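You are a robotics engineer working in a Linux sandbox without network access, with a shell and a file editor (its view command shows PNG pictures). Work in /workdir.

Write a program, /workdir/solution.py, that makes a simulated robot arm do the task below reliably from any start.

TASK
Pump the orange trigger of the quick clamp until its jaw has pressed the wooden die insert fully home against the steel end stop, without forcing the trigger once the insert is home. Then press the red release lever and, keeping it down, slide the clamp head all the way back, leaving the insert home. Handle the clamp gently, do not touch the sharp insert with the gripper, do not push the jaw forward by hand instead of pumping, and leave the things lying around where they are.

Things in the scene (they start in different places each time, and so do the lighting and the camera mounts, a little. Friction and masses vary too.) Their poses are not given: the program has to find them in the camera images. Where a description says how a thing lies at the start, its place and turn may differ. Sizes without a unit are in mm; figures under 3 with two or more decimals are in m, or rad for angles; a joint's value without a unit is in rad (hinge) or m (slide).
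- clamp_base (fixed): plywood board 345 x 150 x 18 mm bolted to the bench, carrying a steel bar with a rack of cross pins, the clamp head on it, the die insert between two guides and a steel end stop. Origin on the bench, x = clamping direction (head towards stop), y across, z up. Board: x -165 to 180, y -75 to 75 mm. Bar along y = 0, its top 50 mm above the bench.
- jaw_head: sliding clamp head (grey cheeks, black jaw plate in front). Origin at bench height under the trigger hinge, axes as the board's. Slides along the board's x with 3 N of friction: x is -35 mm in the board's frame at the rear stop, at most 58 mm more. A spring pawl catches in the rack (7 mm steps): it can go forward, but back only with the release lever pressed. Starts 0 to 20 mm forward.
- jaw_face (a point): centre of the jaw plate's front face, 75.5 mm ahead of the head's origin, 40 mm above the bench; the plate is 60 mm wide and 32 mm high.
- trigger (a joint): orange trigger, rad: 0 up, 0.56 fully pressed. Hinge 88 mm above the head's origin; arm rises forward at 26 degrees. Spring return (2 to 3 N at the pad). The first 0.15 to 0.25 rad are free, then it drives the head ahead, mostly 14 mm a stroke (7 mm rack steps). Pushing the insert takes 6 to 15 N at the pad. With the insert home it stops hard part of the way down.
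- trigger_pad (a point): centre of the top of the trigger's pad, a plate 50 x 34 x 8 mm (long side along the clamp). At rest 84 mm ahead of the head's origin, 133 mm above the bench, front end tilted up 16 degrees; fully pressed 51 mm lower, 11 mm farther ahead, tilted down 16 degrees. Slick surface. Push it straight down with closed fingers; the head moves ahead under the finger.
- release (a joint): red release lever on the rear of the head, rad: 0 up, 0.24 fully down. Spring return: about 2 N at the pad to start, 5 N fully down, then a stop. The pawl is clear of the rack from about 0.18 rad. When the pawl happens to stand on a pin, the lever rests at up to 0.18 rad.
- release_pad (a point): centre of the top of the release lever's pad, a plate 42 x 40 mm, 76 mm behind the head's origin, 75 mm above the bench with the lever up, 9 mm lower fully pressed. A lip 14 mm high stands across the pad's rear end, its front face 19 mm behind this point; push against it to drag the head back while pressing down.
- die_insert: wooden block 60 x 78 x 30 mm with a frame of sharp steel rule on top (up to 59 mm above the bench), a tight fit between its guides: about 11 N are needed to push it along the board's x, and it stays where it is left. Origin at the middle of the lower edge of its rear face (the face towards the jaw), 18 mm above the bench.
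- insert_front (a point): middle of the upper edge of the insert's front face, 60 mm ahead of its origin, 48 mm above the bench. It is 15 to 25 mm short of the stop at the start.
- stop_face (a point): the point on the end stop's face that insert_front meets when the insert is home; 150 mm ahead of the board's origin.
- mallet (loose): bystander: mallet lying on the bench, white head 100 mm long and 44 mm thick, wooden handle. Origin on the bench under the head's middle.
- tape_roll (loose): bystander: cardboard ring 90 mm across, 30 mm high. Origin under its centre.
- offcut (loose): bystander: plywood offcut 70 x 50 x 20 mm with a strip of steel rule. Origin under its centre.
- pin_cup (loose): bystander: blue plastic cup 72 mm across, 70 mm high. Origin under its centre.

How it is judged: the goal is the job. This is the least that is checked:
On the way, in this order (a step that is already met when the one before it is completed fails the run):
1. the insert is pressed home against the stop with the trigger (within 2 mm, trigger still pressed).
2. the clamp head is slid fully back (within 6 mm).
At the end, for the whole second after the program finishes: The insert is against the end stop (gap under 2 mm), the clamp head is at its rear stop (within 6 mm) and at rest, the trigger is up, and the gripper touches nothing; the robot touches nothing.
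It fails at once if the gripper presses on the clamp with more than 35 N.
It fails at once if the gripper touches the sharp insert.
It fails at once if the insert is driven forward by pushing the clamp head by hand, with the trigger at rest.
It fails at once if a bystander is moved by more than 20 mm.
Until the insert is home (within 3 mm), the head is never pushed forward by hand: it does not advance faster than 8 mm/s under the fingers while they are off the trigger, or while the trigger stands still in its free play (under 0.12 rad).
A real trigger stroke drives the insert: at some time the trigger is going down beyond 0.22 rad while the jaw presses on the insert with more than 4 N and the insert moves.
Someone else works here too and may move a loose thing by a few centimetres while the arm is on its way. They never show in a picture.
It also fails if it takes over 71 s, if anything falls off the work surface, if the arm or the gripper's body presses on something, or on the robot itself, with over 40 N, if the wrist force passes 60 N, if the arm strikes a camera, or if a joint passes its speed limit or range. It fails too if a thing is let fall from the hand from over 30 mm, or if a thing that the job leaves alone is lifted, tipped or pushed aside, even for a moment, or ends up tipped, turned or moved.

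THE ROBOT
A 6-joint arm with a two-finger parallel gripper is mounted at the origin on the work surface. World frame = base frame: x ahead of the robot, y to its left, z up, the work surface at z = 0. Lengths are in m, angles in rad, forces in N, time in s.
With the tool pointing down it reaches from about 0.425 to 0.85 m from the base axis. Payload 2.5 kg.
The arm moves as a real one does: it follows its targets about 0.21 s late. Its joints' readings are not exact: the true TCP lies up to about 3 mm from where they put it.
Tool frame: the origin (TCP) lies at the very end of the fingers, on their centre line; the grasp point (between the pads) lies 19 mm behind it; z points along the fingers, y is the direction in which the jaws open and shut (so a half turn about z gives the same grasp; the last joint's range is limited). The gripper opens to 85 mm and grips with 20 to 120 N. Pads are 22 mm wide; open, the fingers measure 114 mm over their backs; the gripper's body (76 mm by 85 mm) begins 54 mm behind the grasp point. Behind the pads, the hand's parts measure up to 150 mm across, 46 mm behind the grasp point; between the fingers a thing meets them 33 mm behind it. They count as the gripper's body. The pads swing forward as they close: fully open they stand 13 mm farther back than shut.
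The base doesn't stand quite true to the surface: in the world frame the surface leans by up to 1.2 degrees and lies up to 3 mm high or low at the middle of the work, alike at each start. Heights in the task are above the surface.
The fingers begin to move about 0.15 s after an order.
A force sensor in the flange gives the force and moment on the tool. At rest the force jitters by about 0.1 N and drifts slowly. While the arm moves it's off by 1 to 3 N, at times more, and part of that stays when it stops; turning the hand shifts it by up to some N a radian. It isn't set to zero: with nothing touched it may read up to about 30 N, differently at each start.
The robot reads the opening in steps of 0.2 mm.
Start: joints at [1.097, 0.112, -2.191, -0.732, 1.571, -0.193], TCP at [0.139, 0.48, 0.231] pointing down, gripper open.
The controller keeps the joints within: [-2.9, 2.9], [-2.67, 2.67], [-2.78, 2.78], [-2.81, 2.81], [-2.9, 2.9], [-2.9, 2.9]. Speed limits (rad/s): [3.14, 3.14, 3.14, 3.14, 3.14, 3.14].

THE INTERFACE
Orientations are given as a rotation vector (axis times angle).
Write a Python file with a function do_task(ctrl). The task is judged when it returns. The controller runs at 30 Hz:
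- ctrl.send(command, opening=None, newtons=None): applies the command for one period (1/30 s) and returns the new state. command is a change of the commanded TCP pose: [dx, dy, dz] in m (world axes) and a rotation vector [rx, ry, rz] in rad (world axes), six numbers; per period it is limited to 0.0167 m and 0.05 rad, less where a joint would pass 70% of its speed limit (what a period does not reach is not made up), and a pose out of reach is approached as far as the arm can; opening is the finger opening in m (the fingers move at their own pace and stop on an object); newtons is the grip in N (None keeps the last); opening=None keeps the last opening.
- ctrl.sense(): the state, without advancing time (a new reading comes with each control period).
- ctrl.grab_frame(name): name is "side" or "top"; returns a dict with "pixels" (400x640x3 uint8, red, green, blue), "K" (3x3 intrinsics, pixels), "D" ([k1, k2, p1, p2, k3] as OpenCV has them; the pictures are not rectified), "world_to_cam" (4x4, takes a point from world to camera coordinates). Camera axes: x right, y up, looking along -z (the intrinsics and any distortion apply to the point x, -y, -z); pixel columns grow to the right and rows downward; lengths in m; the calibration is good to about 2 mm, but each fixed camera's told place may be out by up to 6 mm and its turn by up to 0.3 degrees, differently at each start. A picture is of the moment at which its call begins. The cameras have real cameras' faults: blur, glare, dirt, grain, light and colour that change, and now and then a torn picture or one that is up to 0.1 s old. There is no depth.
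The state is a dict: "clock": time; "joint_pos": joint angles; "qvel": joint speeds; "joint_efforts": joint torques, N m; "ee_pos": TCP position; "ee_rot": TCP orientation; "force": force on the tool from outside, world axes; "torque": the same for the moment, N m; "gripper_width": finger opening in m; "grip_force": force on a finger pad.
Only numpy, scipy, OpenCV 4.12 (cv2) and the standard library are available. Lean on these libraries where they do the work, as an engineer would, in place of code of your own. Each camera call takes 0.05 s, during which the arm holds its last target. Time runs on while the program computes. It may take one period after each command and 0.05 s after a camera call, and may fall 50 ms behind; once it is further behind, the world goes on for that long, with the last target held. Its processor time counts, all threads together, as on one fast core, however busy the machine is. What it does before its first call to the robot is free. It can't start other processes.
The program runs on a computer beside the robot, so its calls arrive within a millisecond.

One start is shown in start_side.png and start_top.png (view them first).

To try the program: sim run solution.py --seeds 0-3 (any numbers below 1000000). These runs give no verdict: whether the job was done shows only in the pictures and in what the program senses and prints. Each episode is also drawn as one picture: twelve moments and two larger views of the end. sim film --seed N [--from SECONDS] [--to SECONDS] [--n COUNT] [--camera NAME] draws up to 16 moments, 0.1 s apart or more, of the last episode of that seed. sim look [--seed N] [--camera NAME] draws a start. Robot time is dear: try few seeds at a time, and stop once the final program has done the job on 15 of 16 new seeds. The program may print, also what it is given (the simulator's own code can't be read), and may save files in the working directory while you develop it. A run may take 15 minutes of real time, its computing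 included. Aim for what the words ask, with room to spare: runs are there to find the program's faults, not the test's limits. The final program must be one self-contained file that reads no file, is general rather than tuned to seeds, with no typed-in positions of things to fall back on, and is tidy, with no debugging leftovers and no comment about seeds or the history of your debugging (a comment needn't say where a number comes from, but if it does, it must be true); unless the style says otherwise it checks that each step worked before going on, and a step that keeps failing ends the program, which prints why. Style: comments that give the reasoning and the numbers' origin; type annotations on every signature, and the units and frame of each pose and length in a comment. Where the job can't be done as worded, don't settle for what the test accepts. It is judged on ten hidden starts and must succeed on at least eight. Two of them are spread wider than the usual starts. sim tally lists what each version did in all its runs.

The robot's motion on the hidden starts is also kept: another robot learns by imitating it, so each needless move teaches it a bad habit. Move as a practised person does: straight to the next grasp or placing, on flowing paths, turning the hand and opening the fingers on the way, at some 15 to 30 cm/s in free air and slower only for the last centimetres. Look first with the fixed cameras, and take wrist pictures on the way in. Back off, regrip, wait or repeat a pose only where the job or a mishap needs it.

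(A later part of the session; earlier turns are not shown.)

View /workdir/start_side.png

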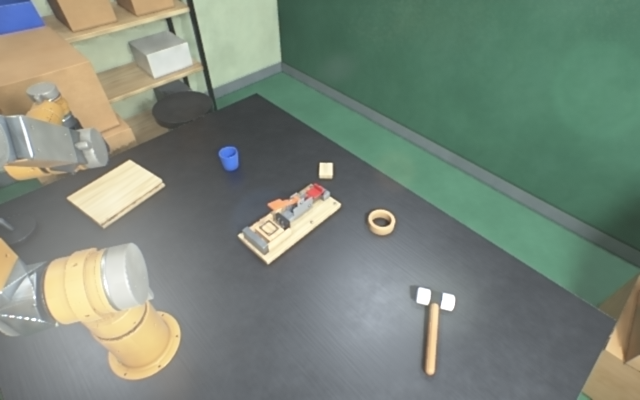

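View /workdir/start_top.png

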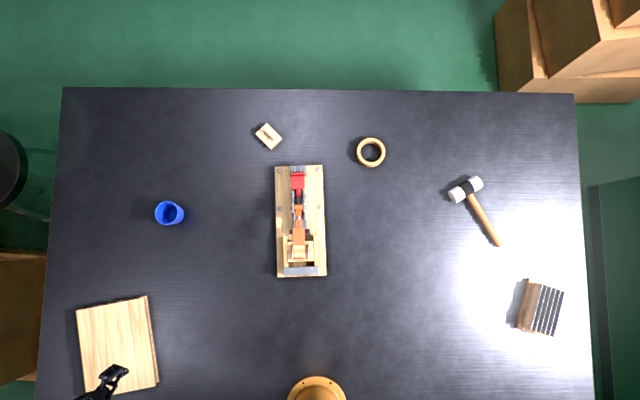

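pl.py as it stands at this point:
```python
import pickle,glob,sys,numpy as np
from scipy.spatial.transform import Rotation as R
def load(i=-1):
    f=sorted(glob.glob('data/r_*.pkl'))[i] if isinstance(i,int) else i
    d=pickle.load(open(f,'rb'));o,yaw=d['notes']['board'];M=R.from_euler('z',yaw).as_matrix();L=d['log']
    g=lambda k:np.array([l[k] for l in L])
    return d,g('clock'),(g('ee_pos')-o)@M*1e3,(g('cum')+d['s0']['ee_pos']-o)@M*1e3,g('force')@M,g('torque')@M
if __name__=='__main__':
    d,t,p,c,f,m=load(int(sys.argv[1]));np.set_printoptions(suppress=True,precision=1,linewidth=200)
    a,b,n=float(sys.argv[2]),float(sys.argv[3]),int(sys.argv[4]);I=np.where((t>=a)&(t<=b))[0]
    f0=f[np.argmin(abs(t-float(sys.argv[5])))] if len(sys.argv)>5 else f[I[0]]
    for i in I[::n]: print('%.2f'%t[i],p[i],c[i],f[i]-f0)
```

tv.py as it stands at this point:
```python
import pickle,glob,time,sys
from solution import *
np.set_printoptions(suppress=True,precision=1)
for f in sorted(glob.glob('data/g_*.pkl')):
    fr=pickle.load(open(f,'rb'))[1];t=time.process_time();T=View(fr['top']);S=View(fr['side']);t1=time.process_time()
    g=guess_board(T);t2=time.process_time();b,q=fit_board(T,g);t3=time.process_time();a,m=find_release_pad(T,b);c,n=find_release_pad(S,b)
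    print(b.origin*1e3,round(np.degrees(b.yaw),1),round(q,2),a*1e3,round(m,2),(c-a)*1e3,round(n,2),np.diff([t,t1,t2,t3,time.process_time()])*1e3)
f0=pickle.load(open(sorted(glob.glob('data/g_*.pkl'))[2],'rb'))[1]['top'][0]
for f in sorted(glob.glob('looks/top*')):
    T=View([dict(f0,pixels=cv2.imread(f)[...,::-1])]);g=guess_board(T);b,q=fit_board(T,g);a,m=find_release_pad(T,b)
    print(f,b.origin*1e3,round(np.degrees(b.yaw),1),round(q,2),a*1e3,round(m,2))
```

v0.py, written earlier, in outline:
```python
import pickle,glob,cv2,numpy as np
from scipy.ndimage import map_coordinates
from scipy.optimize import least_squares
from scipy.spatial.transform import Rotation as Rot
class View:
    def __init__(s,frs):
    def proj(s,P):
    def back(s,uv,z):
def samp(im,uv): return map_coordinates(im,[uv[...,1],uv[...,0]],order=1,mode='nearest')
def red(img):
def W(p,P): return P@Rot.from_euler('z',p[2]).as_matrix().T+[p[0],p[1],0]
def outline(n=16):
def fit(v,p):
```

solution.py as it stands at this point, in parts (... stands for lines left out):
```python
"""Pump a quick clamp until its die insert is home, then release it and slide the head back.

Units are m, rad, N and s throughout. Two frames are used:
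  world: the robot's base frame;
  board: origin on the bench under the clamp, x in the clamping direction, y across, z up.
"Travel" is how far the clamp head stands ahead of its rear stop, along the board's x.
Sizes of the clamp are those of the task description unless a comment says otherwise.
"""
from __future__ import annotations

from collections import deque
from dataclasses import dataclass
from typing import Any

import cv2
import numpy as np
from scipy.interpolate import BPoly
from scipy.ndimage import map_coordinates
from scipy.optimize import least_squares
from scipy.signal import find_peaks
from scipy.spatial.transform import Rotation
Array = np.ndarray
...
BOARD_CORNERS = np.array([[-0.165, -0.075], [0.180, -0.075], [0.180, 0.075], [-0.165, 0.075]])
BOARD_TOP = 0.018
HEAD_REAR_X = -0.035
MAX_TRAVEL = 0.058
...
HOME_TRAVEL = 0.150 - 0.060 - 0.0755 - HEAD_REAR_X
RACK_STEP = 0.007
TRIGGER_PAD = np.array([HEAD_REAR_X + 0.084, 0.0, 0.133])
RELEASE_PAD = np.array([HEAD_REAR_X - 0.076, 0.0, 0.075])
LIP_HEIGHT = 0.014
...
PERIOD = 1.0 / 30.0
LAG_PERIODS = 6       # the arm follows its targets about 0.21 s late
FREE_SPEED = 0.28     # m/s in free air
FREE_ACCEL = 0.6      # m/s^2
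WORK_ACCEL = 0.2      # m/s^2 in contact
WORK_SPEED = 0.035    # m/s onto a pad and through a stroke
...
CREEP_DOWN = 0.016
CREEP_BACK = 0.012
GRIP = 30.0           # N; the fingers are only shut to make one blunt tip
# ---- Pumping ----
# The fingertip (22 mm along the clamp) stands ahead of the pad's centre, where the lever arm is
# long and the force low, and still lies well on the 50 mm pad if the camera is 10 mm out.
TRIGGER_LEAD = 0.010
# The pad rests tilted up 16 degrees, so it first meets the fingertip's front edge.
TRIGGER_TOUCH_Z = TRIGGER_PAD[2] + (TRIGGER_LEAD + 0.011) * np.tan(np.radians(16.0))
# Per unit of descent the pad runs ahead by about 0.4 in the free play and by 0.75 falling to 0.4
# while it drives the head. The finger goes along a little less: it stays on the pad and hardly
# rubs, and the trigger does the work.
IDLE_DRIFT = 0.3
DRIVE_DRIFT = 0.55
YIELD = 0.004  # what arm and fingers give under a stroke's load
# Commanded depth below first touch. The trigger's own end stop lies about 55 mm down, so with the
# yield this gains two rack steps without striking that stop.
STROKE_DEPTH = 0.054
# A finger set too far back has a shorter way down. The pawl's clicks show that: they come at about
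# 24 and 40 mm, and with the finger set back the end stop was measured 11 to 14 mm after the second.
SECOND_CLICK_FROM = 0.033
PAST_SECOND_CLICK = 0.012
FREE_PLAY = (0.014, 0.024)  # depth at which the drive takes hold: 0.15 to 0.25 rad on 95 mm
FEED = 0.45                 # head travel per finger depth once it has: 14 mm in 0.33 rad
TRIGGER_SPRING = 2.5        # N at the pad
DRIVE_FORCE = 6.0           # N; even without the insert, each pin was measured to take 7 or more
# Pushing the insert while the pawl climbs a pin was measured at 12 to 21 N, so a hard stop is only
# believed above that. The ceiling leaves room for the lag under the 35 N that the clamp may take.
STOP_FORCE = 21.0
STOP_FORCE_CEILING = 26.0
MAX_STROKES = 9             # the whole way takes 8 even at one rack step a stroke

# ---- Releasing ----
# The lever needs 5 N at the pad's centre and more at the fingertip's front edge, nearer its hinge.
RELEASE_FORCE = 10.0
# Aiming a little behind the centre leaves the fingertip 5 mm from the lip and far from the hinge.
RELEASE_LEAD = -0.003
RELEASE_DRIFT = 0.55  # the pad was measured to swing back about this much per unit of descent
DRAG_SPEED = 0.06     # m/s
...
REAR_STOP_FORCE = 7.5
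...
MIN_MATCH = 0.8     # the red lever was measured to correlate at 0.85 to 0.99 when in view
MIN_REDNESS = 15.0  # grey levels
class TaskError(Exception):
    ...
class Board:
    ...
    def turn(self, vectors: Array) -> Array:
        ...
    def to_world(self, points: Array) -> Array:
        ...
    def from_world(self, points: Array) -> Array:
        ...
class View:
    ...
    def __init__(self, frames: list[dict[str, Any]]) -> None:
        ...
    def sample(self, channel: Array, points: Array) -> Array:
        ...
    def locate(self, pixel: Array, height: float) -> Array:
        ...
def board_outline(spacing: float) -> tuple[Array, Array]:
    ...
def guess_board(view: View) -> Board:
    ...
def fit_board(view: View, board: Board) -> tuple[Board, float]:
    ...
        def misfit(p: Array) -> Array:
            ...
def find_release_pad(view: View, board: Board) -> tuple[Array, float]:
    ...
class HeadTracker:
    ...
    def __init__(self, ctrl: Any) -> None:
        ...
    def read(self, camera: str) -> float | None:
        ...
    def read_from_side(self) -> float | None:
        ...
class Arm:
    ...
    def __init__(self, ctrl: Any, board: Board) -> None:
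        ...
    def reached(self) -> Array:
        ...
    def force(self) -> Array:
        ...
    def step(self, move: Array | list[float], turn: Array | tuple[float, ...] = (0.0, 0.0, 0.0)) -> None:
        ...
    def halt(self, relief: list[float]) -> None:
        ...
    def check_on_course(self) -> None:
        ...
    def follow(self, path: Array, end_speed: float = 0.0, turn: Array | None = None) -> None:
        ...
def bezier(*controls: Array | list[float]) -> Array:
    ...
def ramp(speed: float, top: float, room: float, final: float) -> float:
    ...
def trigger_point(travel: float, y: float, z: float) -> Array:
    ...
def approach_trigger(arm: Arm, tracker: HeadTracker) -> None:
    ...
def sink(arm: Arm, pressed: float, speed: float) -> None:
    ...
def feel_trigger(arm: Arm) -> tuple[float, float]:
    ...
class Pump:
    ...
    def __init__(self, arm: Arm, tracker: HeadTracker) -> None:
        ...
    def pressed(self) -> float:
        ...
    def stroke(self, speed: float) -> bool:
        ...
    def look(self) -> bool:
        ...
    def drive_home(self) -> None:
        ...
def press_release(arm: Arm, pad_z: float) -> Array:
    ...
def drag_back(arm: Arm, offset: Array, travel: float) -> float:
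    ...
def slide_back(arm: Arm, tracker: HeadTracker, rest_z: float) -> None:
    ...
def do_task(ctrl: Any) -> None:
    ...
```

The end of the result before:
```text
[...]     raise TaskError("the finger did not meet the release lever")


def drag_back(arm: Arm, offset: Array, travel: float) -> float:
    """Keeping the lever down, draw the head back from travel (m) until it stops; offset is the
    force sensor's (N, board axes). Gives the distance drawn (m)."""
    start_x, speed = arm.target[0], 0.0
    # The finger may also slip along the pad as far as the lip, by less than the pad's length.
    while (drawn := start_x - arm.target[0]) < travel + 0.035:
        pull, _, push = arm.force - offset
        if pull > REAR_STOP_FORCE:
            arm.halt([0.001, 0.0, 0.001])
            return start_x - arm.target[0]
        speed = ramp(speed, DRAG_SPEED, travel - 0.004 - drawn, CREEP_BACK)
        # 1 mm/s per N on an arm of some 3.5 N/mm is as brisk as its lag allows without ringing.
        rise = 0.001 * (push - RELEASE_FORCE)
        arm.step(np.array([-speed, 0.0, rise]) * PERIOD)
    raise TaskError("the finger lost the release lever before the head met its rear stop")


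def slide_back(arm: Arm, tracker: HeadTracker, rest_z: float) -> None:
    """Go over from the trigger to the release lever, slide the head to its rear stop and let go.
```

```bash
cd /workdir; python3 - <<'E'
from pl import *
Q=[];E=[];O=[]
for fn in sorted(glob.glob('data/r_*'))[5:]:
    d=load(fn)[0];q=np.array([l['joint_pos'] for l in d['log']]);e=np.array([l['ee_pos'] for l in d['log']]);Q.append(q);E.append(e);O.append([*d['notes']['board'][0][:2],np.degrees(d['notes']['board'][1]),np.hypot(*e[:,:2].T).min(),np.hypot(*e[:,:2].T).max(),q[:,2].min(),q[:,3].min(),abs(q[:,5]).max()])
O=np.array(O);np.set_printoptions(precision=3,suppress=True);print(O.min(0),O.max(0),sep='\n');print(O[O[:,3].argmin()])
q=np.vstack(Q);e=np.vstack(E);rho=e[:,0]*np.cos(q[:,0])+e[:,1]*np.sin(q[:,0]);off=np.median(-e[:,0]*np.sin(q[:,0])+e[:,1]*np.cos(q[:,0]))
A=q[:,1];B=A-q[:,2]
k=np.linalg.lstsq(np.c_[A*0+1,np.sin(A),np.sin(B)],rho,rcond=None)[0];k2=np.linalg.lstsq(np.c_[A*0+1,np.cos(A),np.cos(B)],e[:,2],rcond=None)[0];print(off,k,k2)
for a in np.arange(0.2,1.2,.1): b=a+2.78;print(round(np.hypot(off,k@[1,np.sin(a),np.sin(b)]),3),round(k2@[1,np.cos(a),np.cos(b)],3))
E
sim film --seed 127 --from 11 --to 14 --n 4 --camera side
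```

```text
[  0.514  -0.144 161.909   0.401   0.627  -2.677  -1.723   0.193]
[  0.62    0.18  197.871   0.499   0.737  -2.285  -1.317   0.836]
[  0.514  -0.03  195.004   0.401   0.627  -2.677  -1.723   0.655]
0.09519941653115215 [0.229 0.356 0.299] [0.082 0.351 0.297]
0.361 0.133
0.365 0.121
0.369 0.108
0.371 0.096
0.372 0.083
0.372 0.07
0.37 0.057
0.367 0.045
0.363 0.033
0.358 0.021
picture: /workdir/pics/part_0_127.png
```

View /workdir/pics/part_0_127.png

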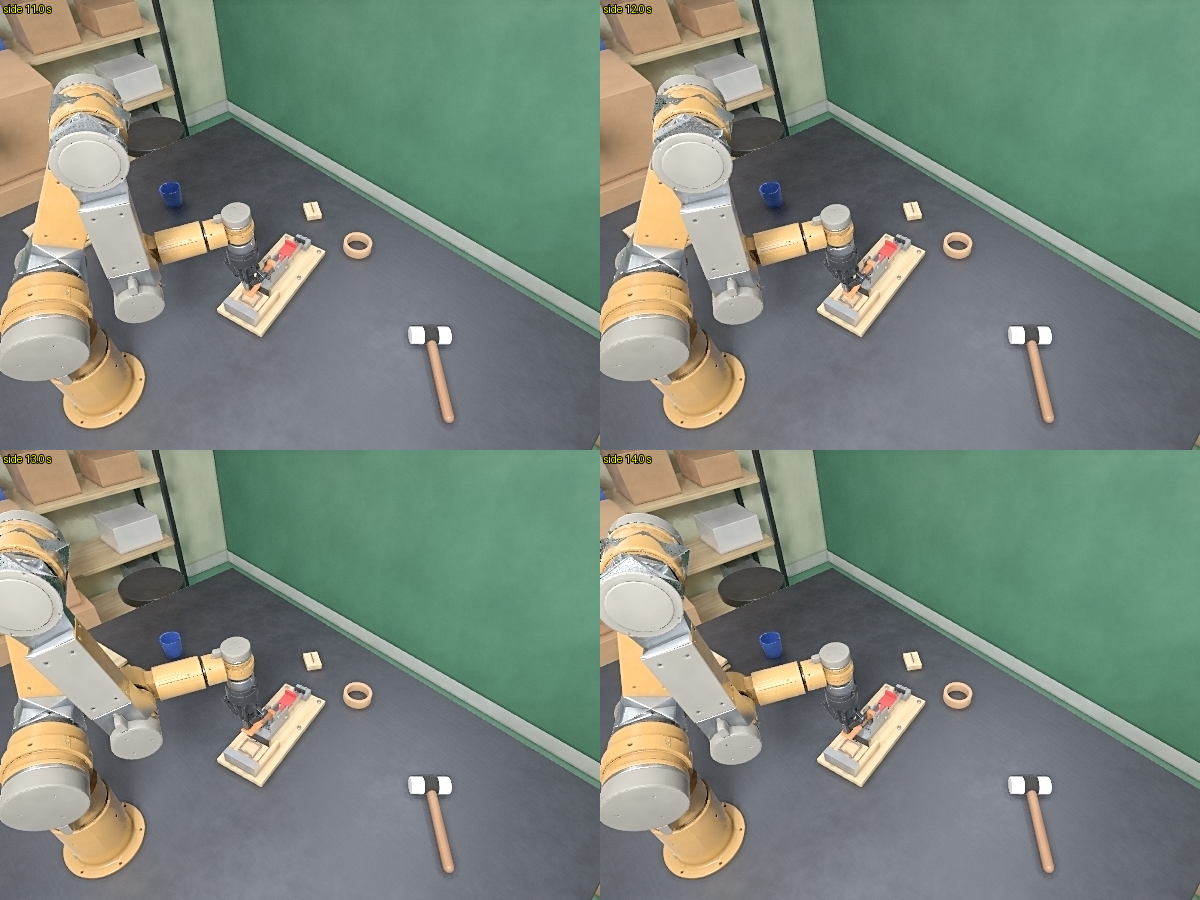

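```bash
cd /workdir; python3 - <<'E'
s=open('head.py').read()
s=s.replace("""The finger goes along a little less: it stays on the pad and hardly
# rubs, and the trigger does the work.""","""The finger goes along a little less than that on average: it stays on
# the pad and hardly rubs, and the trigger does the work.""")
s=s.replace("# head travel per finger depth once it has: 14 mm in 0.33 rad","# head travel per finger depth from then on, measured: 14 mm in 31 mm")
s=s.replace("MAX_STROKES = 9             # the whole way takes 8 even at one rack step a stroke","MAX_STROKES = 10            # the whole way takes 8 even at one rack step a stroke")
s=s.replace('''Sizes of the clamp are those of the task description unless a comment says otherwise.
''','''Sizes of the clamp are those of the task description unless a comment says otherwise.

The top camera finds the clamp by its board and red lever. The shut fingers find the trigger's
height by touch and pump it until it stops hard, with a picture after each stroke to follow the
head. Then they press the release lever and draw the head back until the rear stop is felt. The hand
comes down only over the clamp, so the loose things on the bench need not be found.
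''')
open('head.py','w').write(s)
E
cat head.py body.py > solution.py; awk 'length>120' solution.py; python3 tv.py | awk '{print}' | grep -c . ; python3 tv.py | grep looks | awk '{print $NF}' | sort -n | head -3; sed -n '520,600p' solution.py; sim run solution.py --seeds 2000-2007
```

```text
56
0.9
0.93
0.94
        arm.step(np.array([-speed, 0.0, rise]) * PERIOD)
    raise TaskError("the finger lost the release lever before the head met its rear stop")


def slide_back(arm: Arm, tracker: HeadTracker, rest_z: float) -> None:
    """Go over from the trigger to the release lever, slide the head to its rear stop and let go.
    rest_z is the trigger's height of first touch (m, board frame)."""
    pad_z = RELEASE_PAD[2] + rest_z - TRIGGER_TOUCH_Z
    travel, clear_z = HOME_TRAVEL, rest_z + 0.030
    # Pressing too near the hinge is what keeps the pawl from lifting, so each retry aims farther back.
    for aim in (0.0, -0.005, -0.010):
        x, y = RELEASE_PAD[0] + RELEASE_LEAD + travel + aim, tracker.centre_y
        above = np.array([x, y, pad_z + LIP_HEIGHT + 0.004])
        up, over = np.append(arm.target[:2], clear_z), np.array([x, y, clear_z])
        arm.follow(bezier(arm.target, up, up, over, above + [0.0, 0.0, 0.02], above), WORK_SPEED)
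        left = travel - drag_back(arm, press_release(arm, pad_z), travel)
        # The lip swings forward as the lever rises, so the finger leaves on the same slant.
        arm.follow(arm.target + bezier([0.0, 0.0, 0.0], [0.0, 0.0, 0.003], [0.012, 0.0, 0.020], [0.012, 0.0, 0.050]))
        for _ in range(LAG_PERIODS):
            arm.step([0.0, 0.0, 0.0])
        # Where the stop was felt is the fine check: a pawl that caught would leave a rack step or
        # more. The arm now hides the lever from above, and the side camera, which is several mm
        # out, only serves to catch a finger that slipped and left the head well forward.
        seen = tracker.read_from_side()
        if left < 0.005 and (seen is None or seen < 0.010):
            return
        travel = float(np.clip(left if seen is None else seen, 0.0, HOME_TRAVEL))
        clear_z = arm.target[2] + 0.005
    raise TaskError("the head could not be slid back to its rear stop")


def do_task(ctrl: Any) -> None:
    """Do the job; if a step fails for good, lift the hand clear and say why."""
    arm = None
    try:
        tracker = HeadTracker(ctrl)
        arm = Arm(ctrl, tracker.board)
        approach_trigger(arm, tracker)
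        pump = Pump(arm, tracker)
        pump.drive_home()
        slide_back(arm, tracker, pump.rest_z)
        print("Done: the insert is home and the head is at its rear stop.")
    except TaskError as error:
        if arm is not None:
            arm.follow(bezier(arm.target, arm.target + [0.0, 0.0, 0.07]))
        print(f"Stopped: {error}.")
seed 2000: ran (17.23 s)
  peaks (forces smoothed over 0.04 s; joint_speed as a share of its limit): {'wrist_N': 22.6, 'joint_speed': 0.28}
  printed:
    Done: the insert is home and the head is at its rear stop.
seed 2001: ran (20.08 s)
  peaks (forces smoothed over 0.04 s; joint_speed as a share of its limit): {'wrist_N': 23.15, 'joint_speed': 0.28}
  printed:
    Done: the insert is home and the head is at its rear stop.
seed 2002: ran (17.3 s)
  peaks (forces smoothed over 0.04 s; joint_speed as a share of its limit): {'wrist_N': 23.98, 'joint_speed': 0.28}
  printed:
    Done: the insert is home and the head is at its rear stop.
seed 2003: ran (17.33 s)
  peaks (forces smoothed over 0.04 s; joint_speed as a share of its limit): {'wrist_N': 22.87, 'joint_speed': 0.26}
  printed:
    Done: the insert is home and the head is at its rear stop.
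seed 2004: ran (17.87 s)
  peaks (forces smoothed over 0.04 s; joint_speed as a share of its limit): {'wrist_N': 23.75, 'joint_speed': 0.27}
  printed:
    Done: the insert is home and the head is at its rear stop.
seed 2005: ran (20.22 s)
  peaks (forces smoothed over 0.04 s; joint_speed as a share of its limit): {'wrist_N': 22.79, 'joint_speed': 0.29}
  printed:
    Done: the insert is home and the head is at its rear stop.
seed 2006: ran (19.42 s)
  peaks (forces smoothed over 0.04 s; joint_speed as a share of its limit): {'wrist_N': 23.64, 'joint_speed': 0.28}
  printed:
    Done: the insert is home and the head is at its rear stop.
seed 2007: ran (19.98 s, 0.05 s of it while the program computed)
  peaks (forces smoothed over 0.04 s; joint_speed as a share of its limit): {'wrist_N': 23.18, 'joint_speed': 0.27}
  printed:
    Done: the insert is home and the head is at its rear stop.
seed 2000 drawn, picture: /workdir/pics/film_60_2000.png
seed 2001 drawn, picture: /workdir/pics/film_60_2001.png
seed 2002 drawn, picture: /workdir/pics/film_60_2002.png
seed 2003 drawn, picture: /workdir/pics/film_60_2003.png
seed 2004 drawn, picture: /workdir/pics/film_60_2004.png
seed 2005 drawn, picture: /workdir/pics/film_60_2005.png
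seed 2006 drawn, picture: /workdir/pics/film_60_2006.png
seed 2007 drawn, picture: /workdir/pics/film_60_2007.png
8 run
```

```bash
cd /workdir; sim run solution.py --seeds 2008-2015 | grep -v "printed\|drawn"; cat > ends.py <<'E'
import cv2,glob,numpy as np
ims=[]
for s in range(2000,2016):
    im=cv2.imread(sorted(glob.glob(f'pics/film_*_{s}.png'))[-1])[675:,600:]
    b,g,r=cv2.split(im.astype(np.float32));R=cv2.blur(np.maximum(r-g-abs(g-b),0),(9,9));x,y=cv2.minMaxLoc(R)[3]
    c=cv2.resize(im[y-35:y+85,x-115:x+35],None,fx=3.3,fy=3.3,interpolation=cv2.INTER_CUBIC);cv2.putText(c,str(s),(5,22),0,.7,(0,255,255),2);ims.append(c)
cv2.imwrite('z.png',np.vstack([np.hstack(ims[i:i+4]) for i in range(0,16,4)]))
E
python3 ends.py
```

View /workdir/z.png

```text
seed 2008: ran (19.98 s)
  peaks (forces smoothed over 0.04 s; joint_speed as a share of its limit): {'wrist_N': 22.61, 'joint_speed': 0.27}
    Done: the insert is home and the head is at its rear stop.
seed 2009: ran (19.88 s)
  peaks (forces smoothed over 0.04 s; joint_speed as a share of its limit): {'wrist_N': 22.37, 'joint_speed': 0.29}
    Done: the insert is home and the head is at its rear stop.
seed 2010: ran (17.17 s)
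  peaks (forces smoothed over 0.04 s; joint_speed as a share of its limit): {'wrist_N': 21.95, 'joint_speed': 0.27}
    Done: the insert is home and the head is at its rear stop.
seed 2011: ran (17.33 s)
  peaks (forces smoothed over 0.04 s; joint_speed as a share of its limit): {'wrist_N': 24.11, 'joint_speed': 0.29}
    Done: the insert is home and the head is at its rear stop.
seed 2012: ran (17.73 s)
  peaks (forces smoothed over 0.04 s; joint_speed as a share of its limit): {'wrist_N': 22.33, 'joint_speed': 0.28}
    Done: the insert is home and the head is at its rear stop.
seed 2013: ran (18.67 s)
  peaks (forces smoothed over 0.04 s; joint_speed as a share of its limit): {'wrist_N': 24.26, 'joint_speed': 0.26}
    Done: the insert is home and the head is at its rear stop.
seed 2014: ran (17.7 s)
  peaks (forces smoothed over 0.04 s; joint_speed as a share of its limit): {'wrist_N': 22.81, 'joint_speed': 0.28}
    Done: the insert is home and the head is at its rear stop.
seed 2015: ran (19.55 s)
  peaks (forces smoothed over 0.04 s; joint_speed as a share of its limit): {'wrist_N': 22.89, 'joint_speed': 0.26}
    Done: the insert is home and the head is at its rear stop.
8 run
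```

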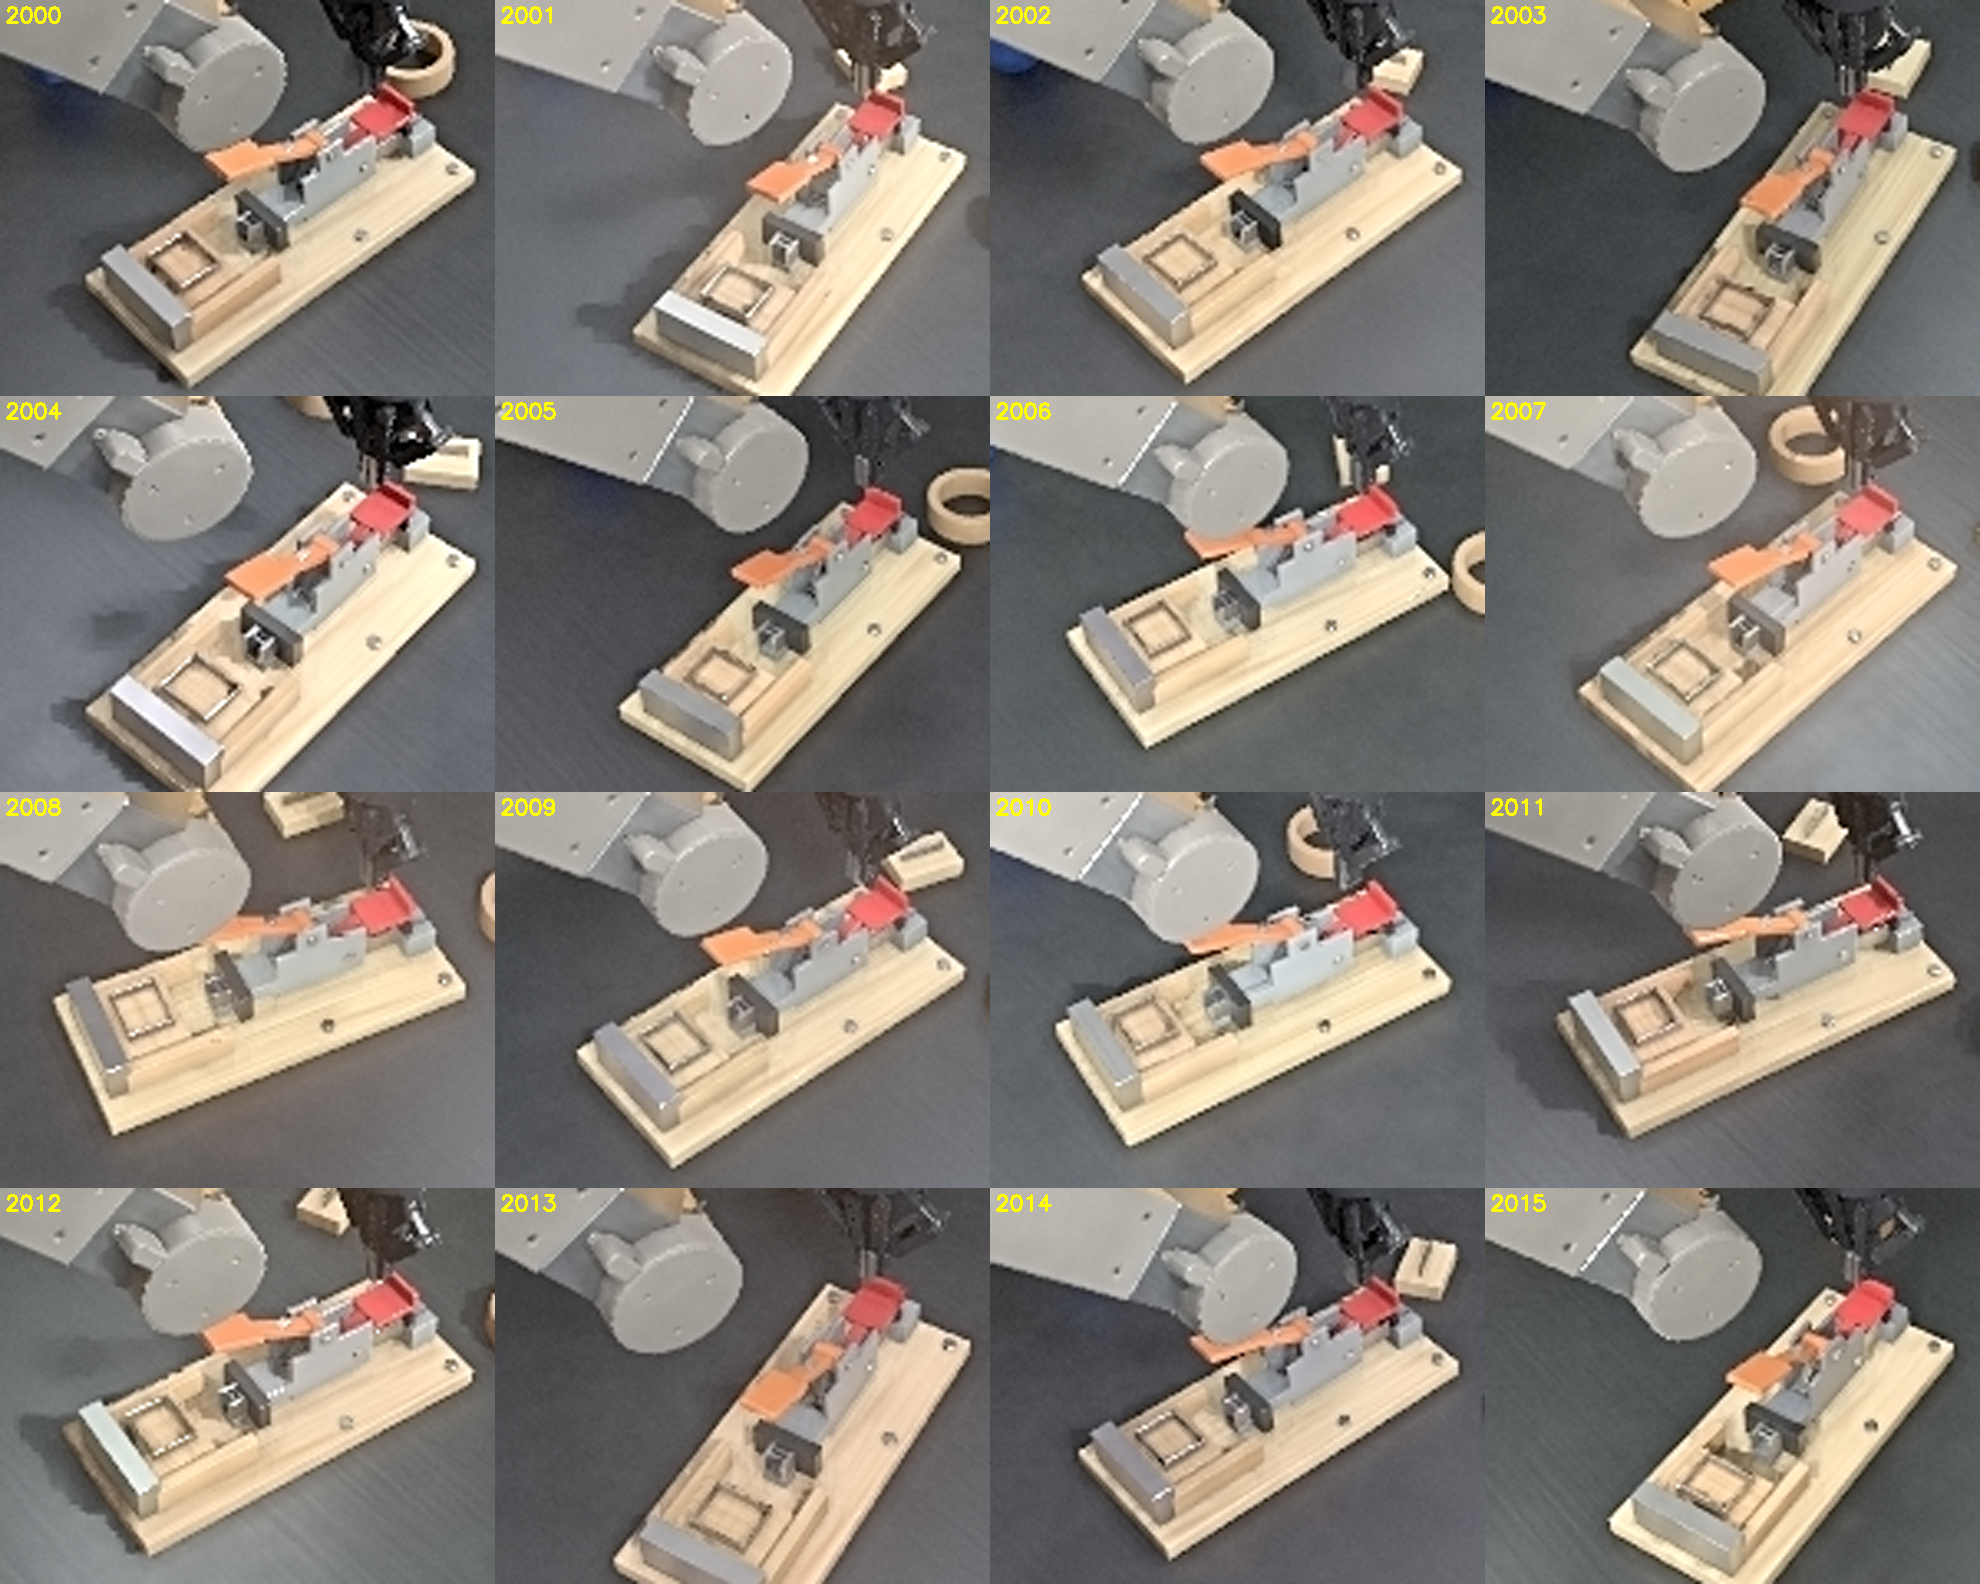

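```bash
cd /workdir; python3 - <<'E'
from pl import *
import v0,cv2
r=[]
for fn in [l.split()[-1] for l in open('last.txt') if 'LOG' in l]:
    d=load(fn)[0];o,y=d['notes']['board'];r.append(v0.ortho(v0.View(d['notes']['final']),[o[0],o[1],y],.048,.0004)[:,500:])
cv2.imwrite('z.png',np.vstack([np.hstack(r[:3]),np.hstack(r[3:])])[...,::-1])
E
sim tally | tail -8; mkdir -p dev && mv *.pkl *.txt data looks m_*.png dev/ && for f in *.py; do [ $f != solution.py ] && mv $f dev/; done; rm -rf __pycache__; ls; grep -n -i "seed\|open(\|pickle" solution.py
```

View /workdir/z.png

```text
version 14, dev.py: 1 runs, on seeds 0; peak wrist force 22 N, highest fall 0 mm, largest shift of a thing to be left alone 0 mm
version 15, dev.py: 1 runs, on seeds 2; peak wrist force 25 N, highest fall 0 mm, largest shift of a thing to be left alone 0 mm
version 16, dev.py: 1 runs, on seeds 5; peak wrist force 27 N, highest fall 0 mm, largest shift of a thing to be left alone 0 mm
version 17, dev.py: 1 runs, on seeds 5; peak wrist force 23 N, highest fall 0 mm, largest shift of a thing to be left alone 0 mm
version 18, dev.py: 1 runs, on seeds 0; peak wrist force 34 N, highest fall 0 mm, largest shift of a thing to be left alone 0 mm
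version 19, dev.py: 1 runs, on seeds 0; peak wrist force 24 N, highest fall 0 mm, largest shift of a thing to be left alone 0 mm
version 20, dev.py: 6 runs, on seeds 4,6,11-14; peak wrist force 23 N, highest fall 0 mm, largest shift of a thing to be left alone 0 mm
version 21, solution.py as it stands: 16 runs, on seeds 2000-2015; peak wrist force 24 N, highest fall 0 mm, largest shift of a thing to be left alone 0 mm
dev
pics
solution.py
start_side.png
start_top.png
z.png
```

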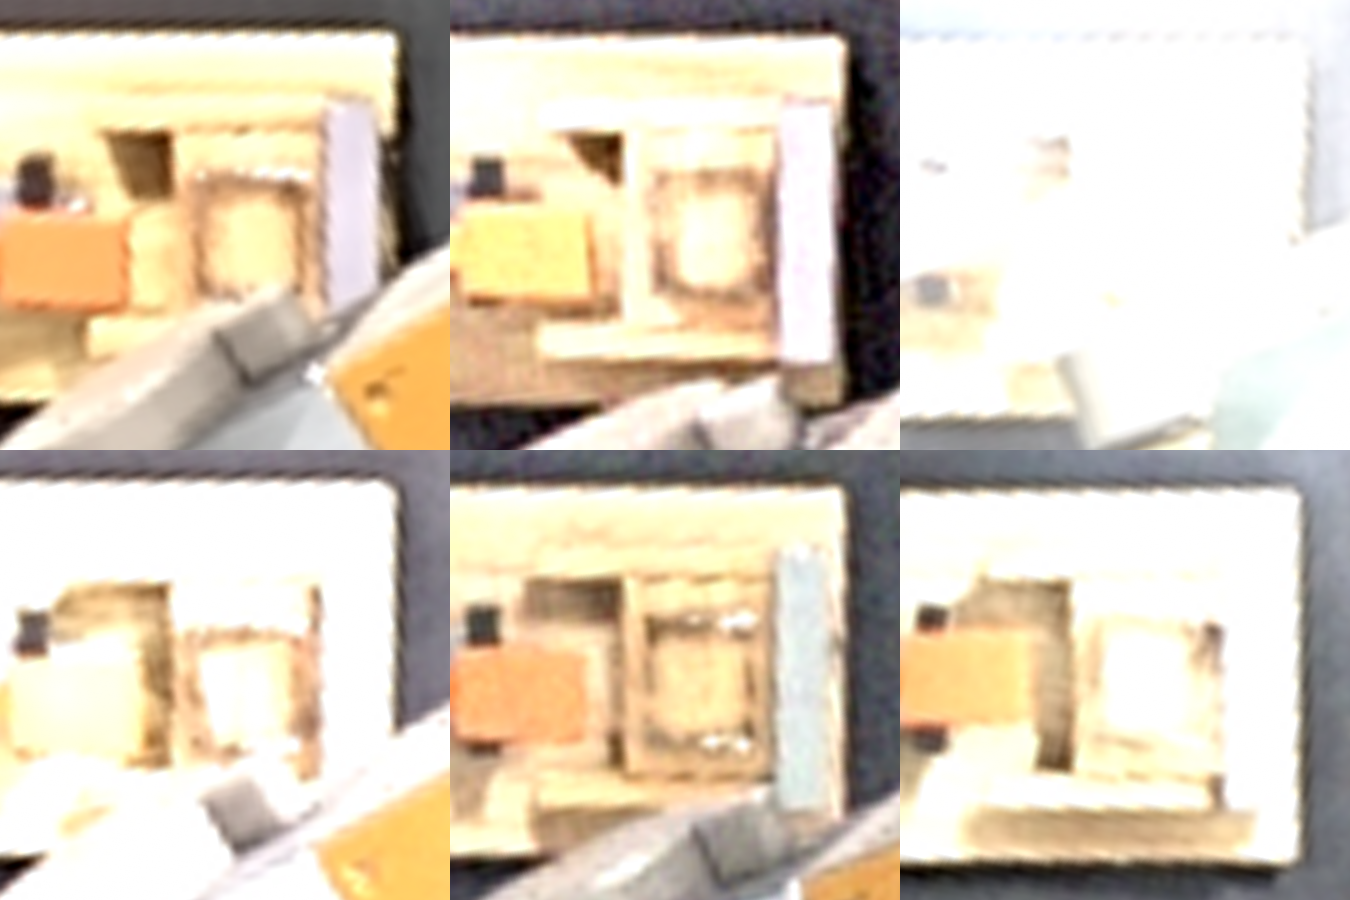

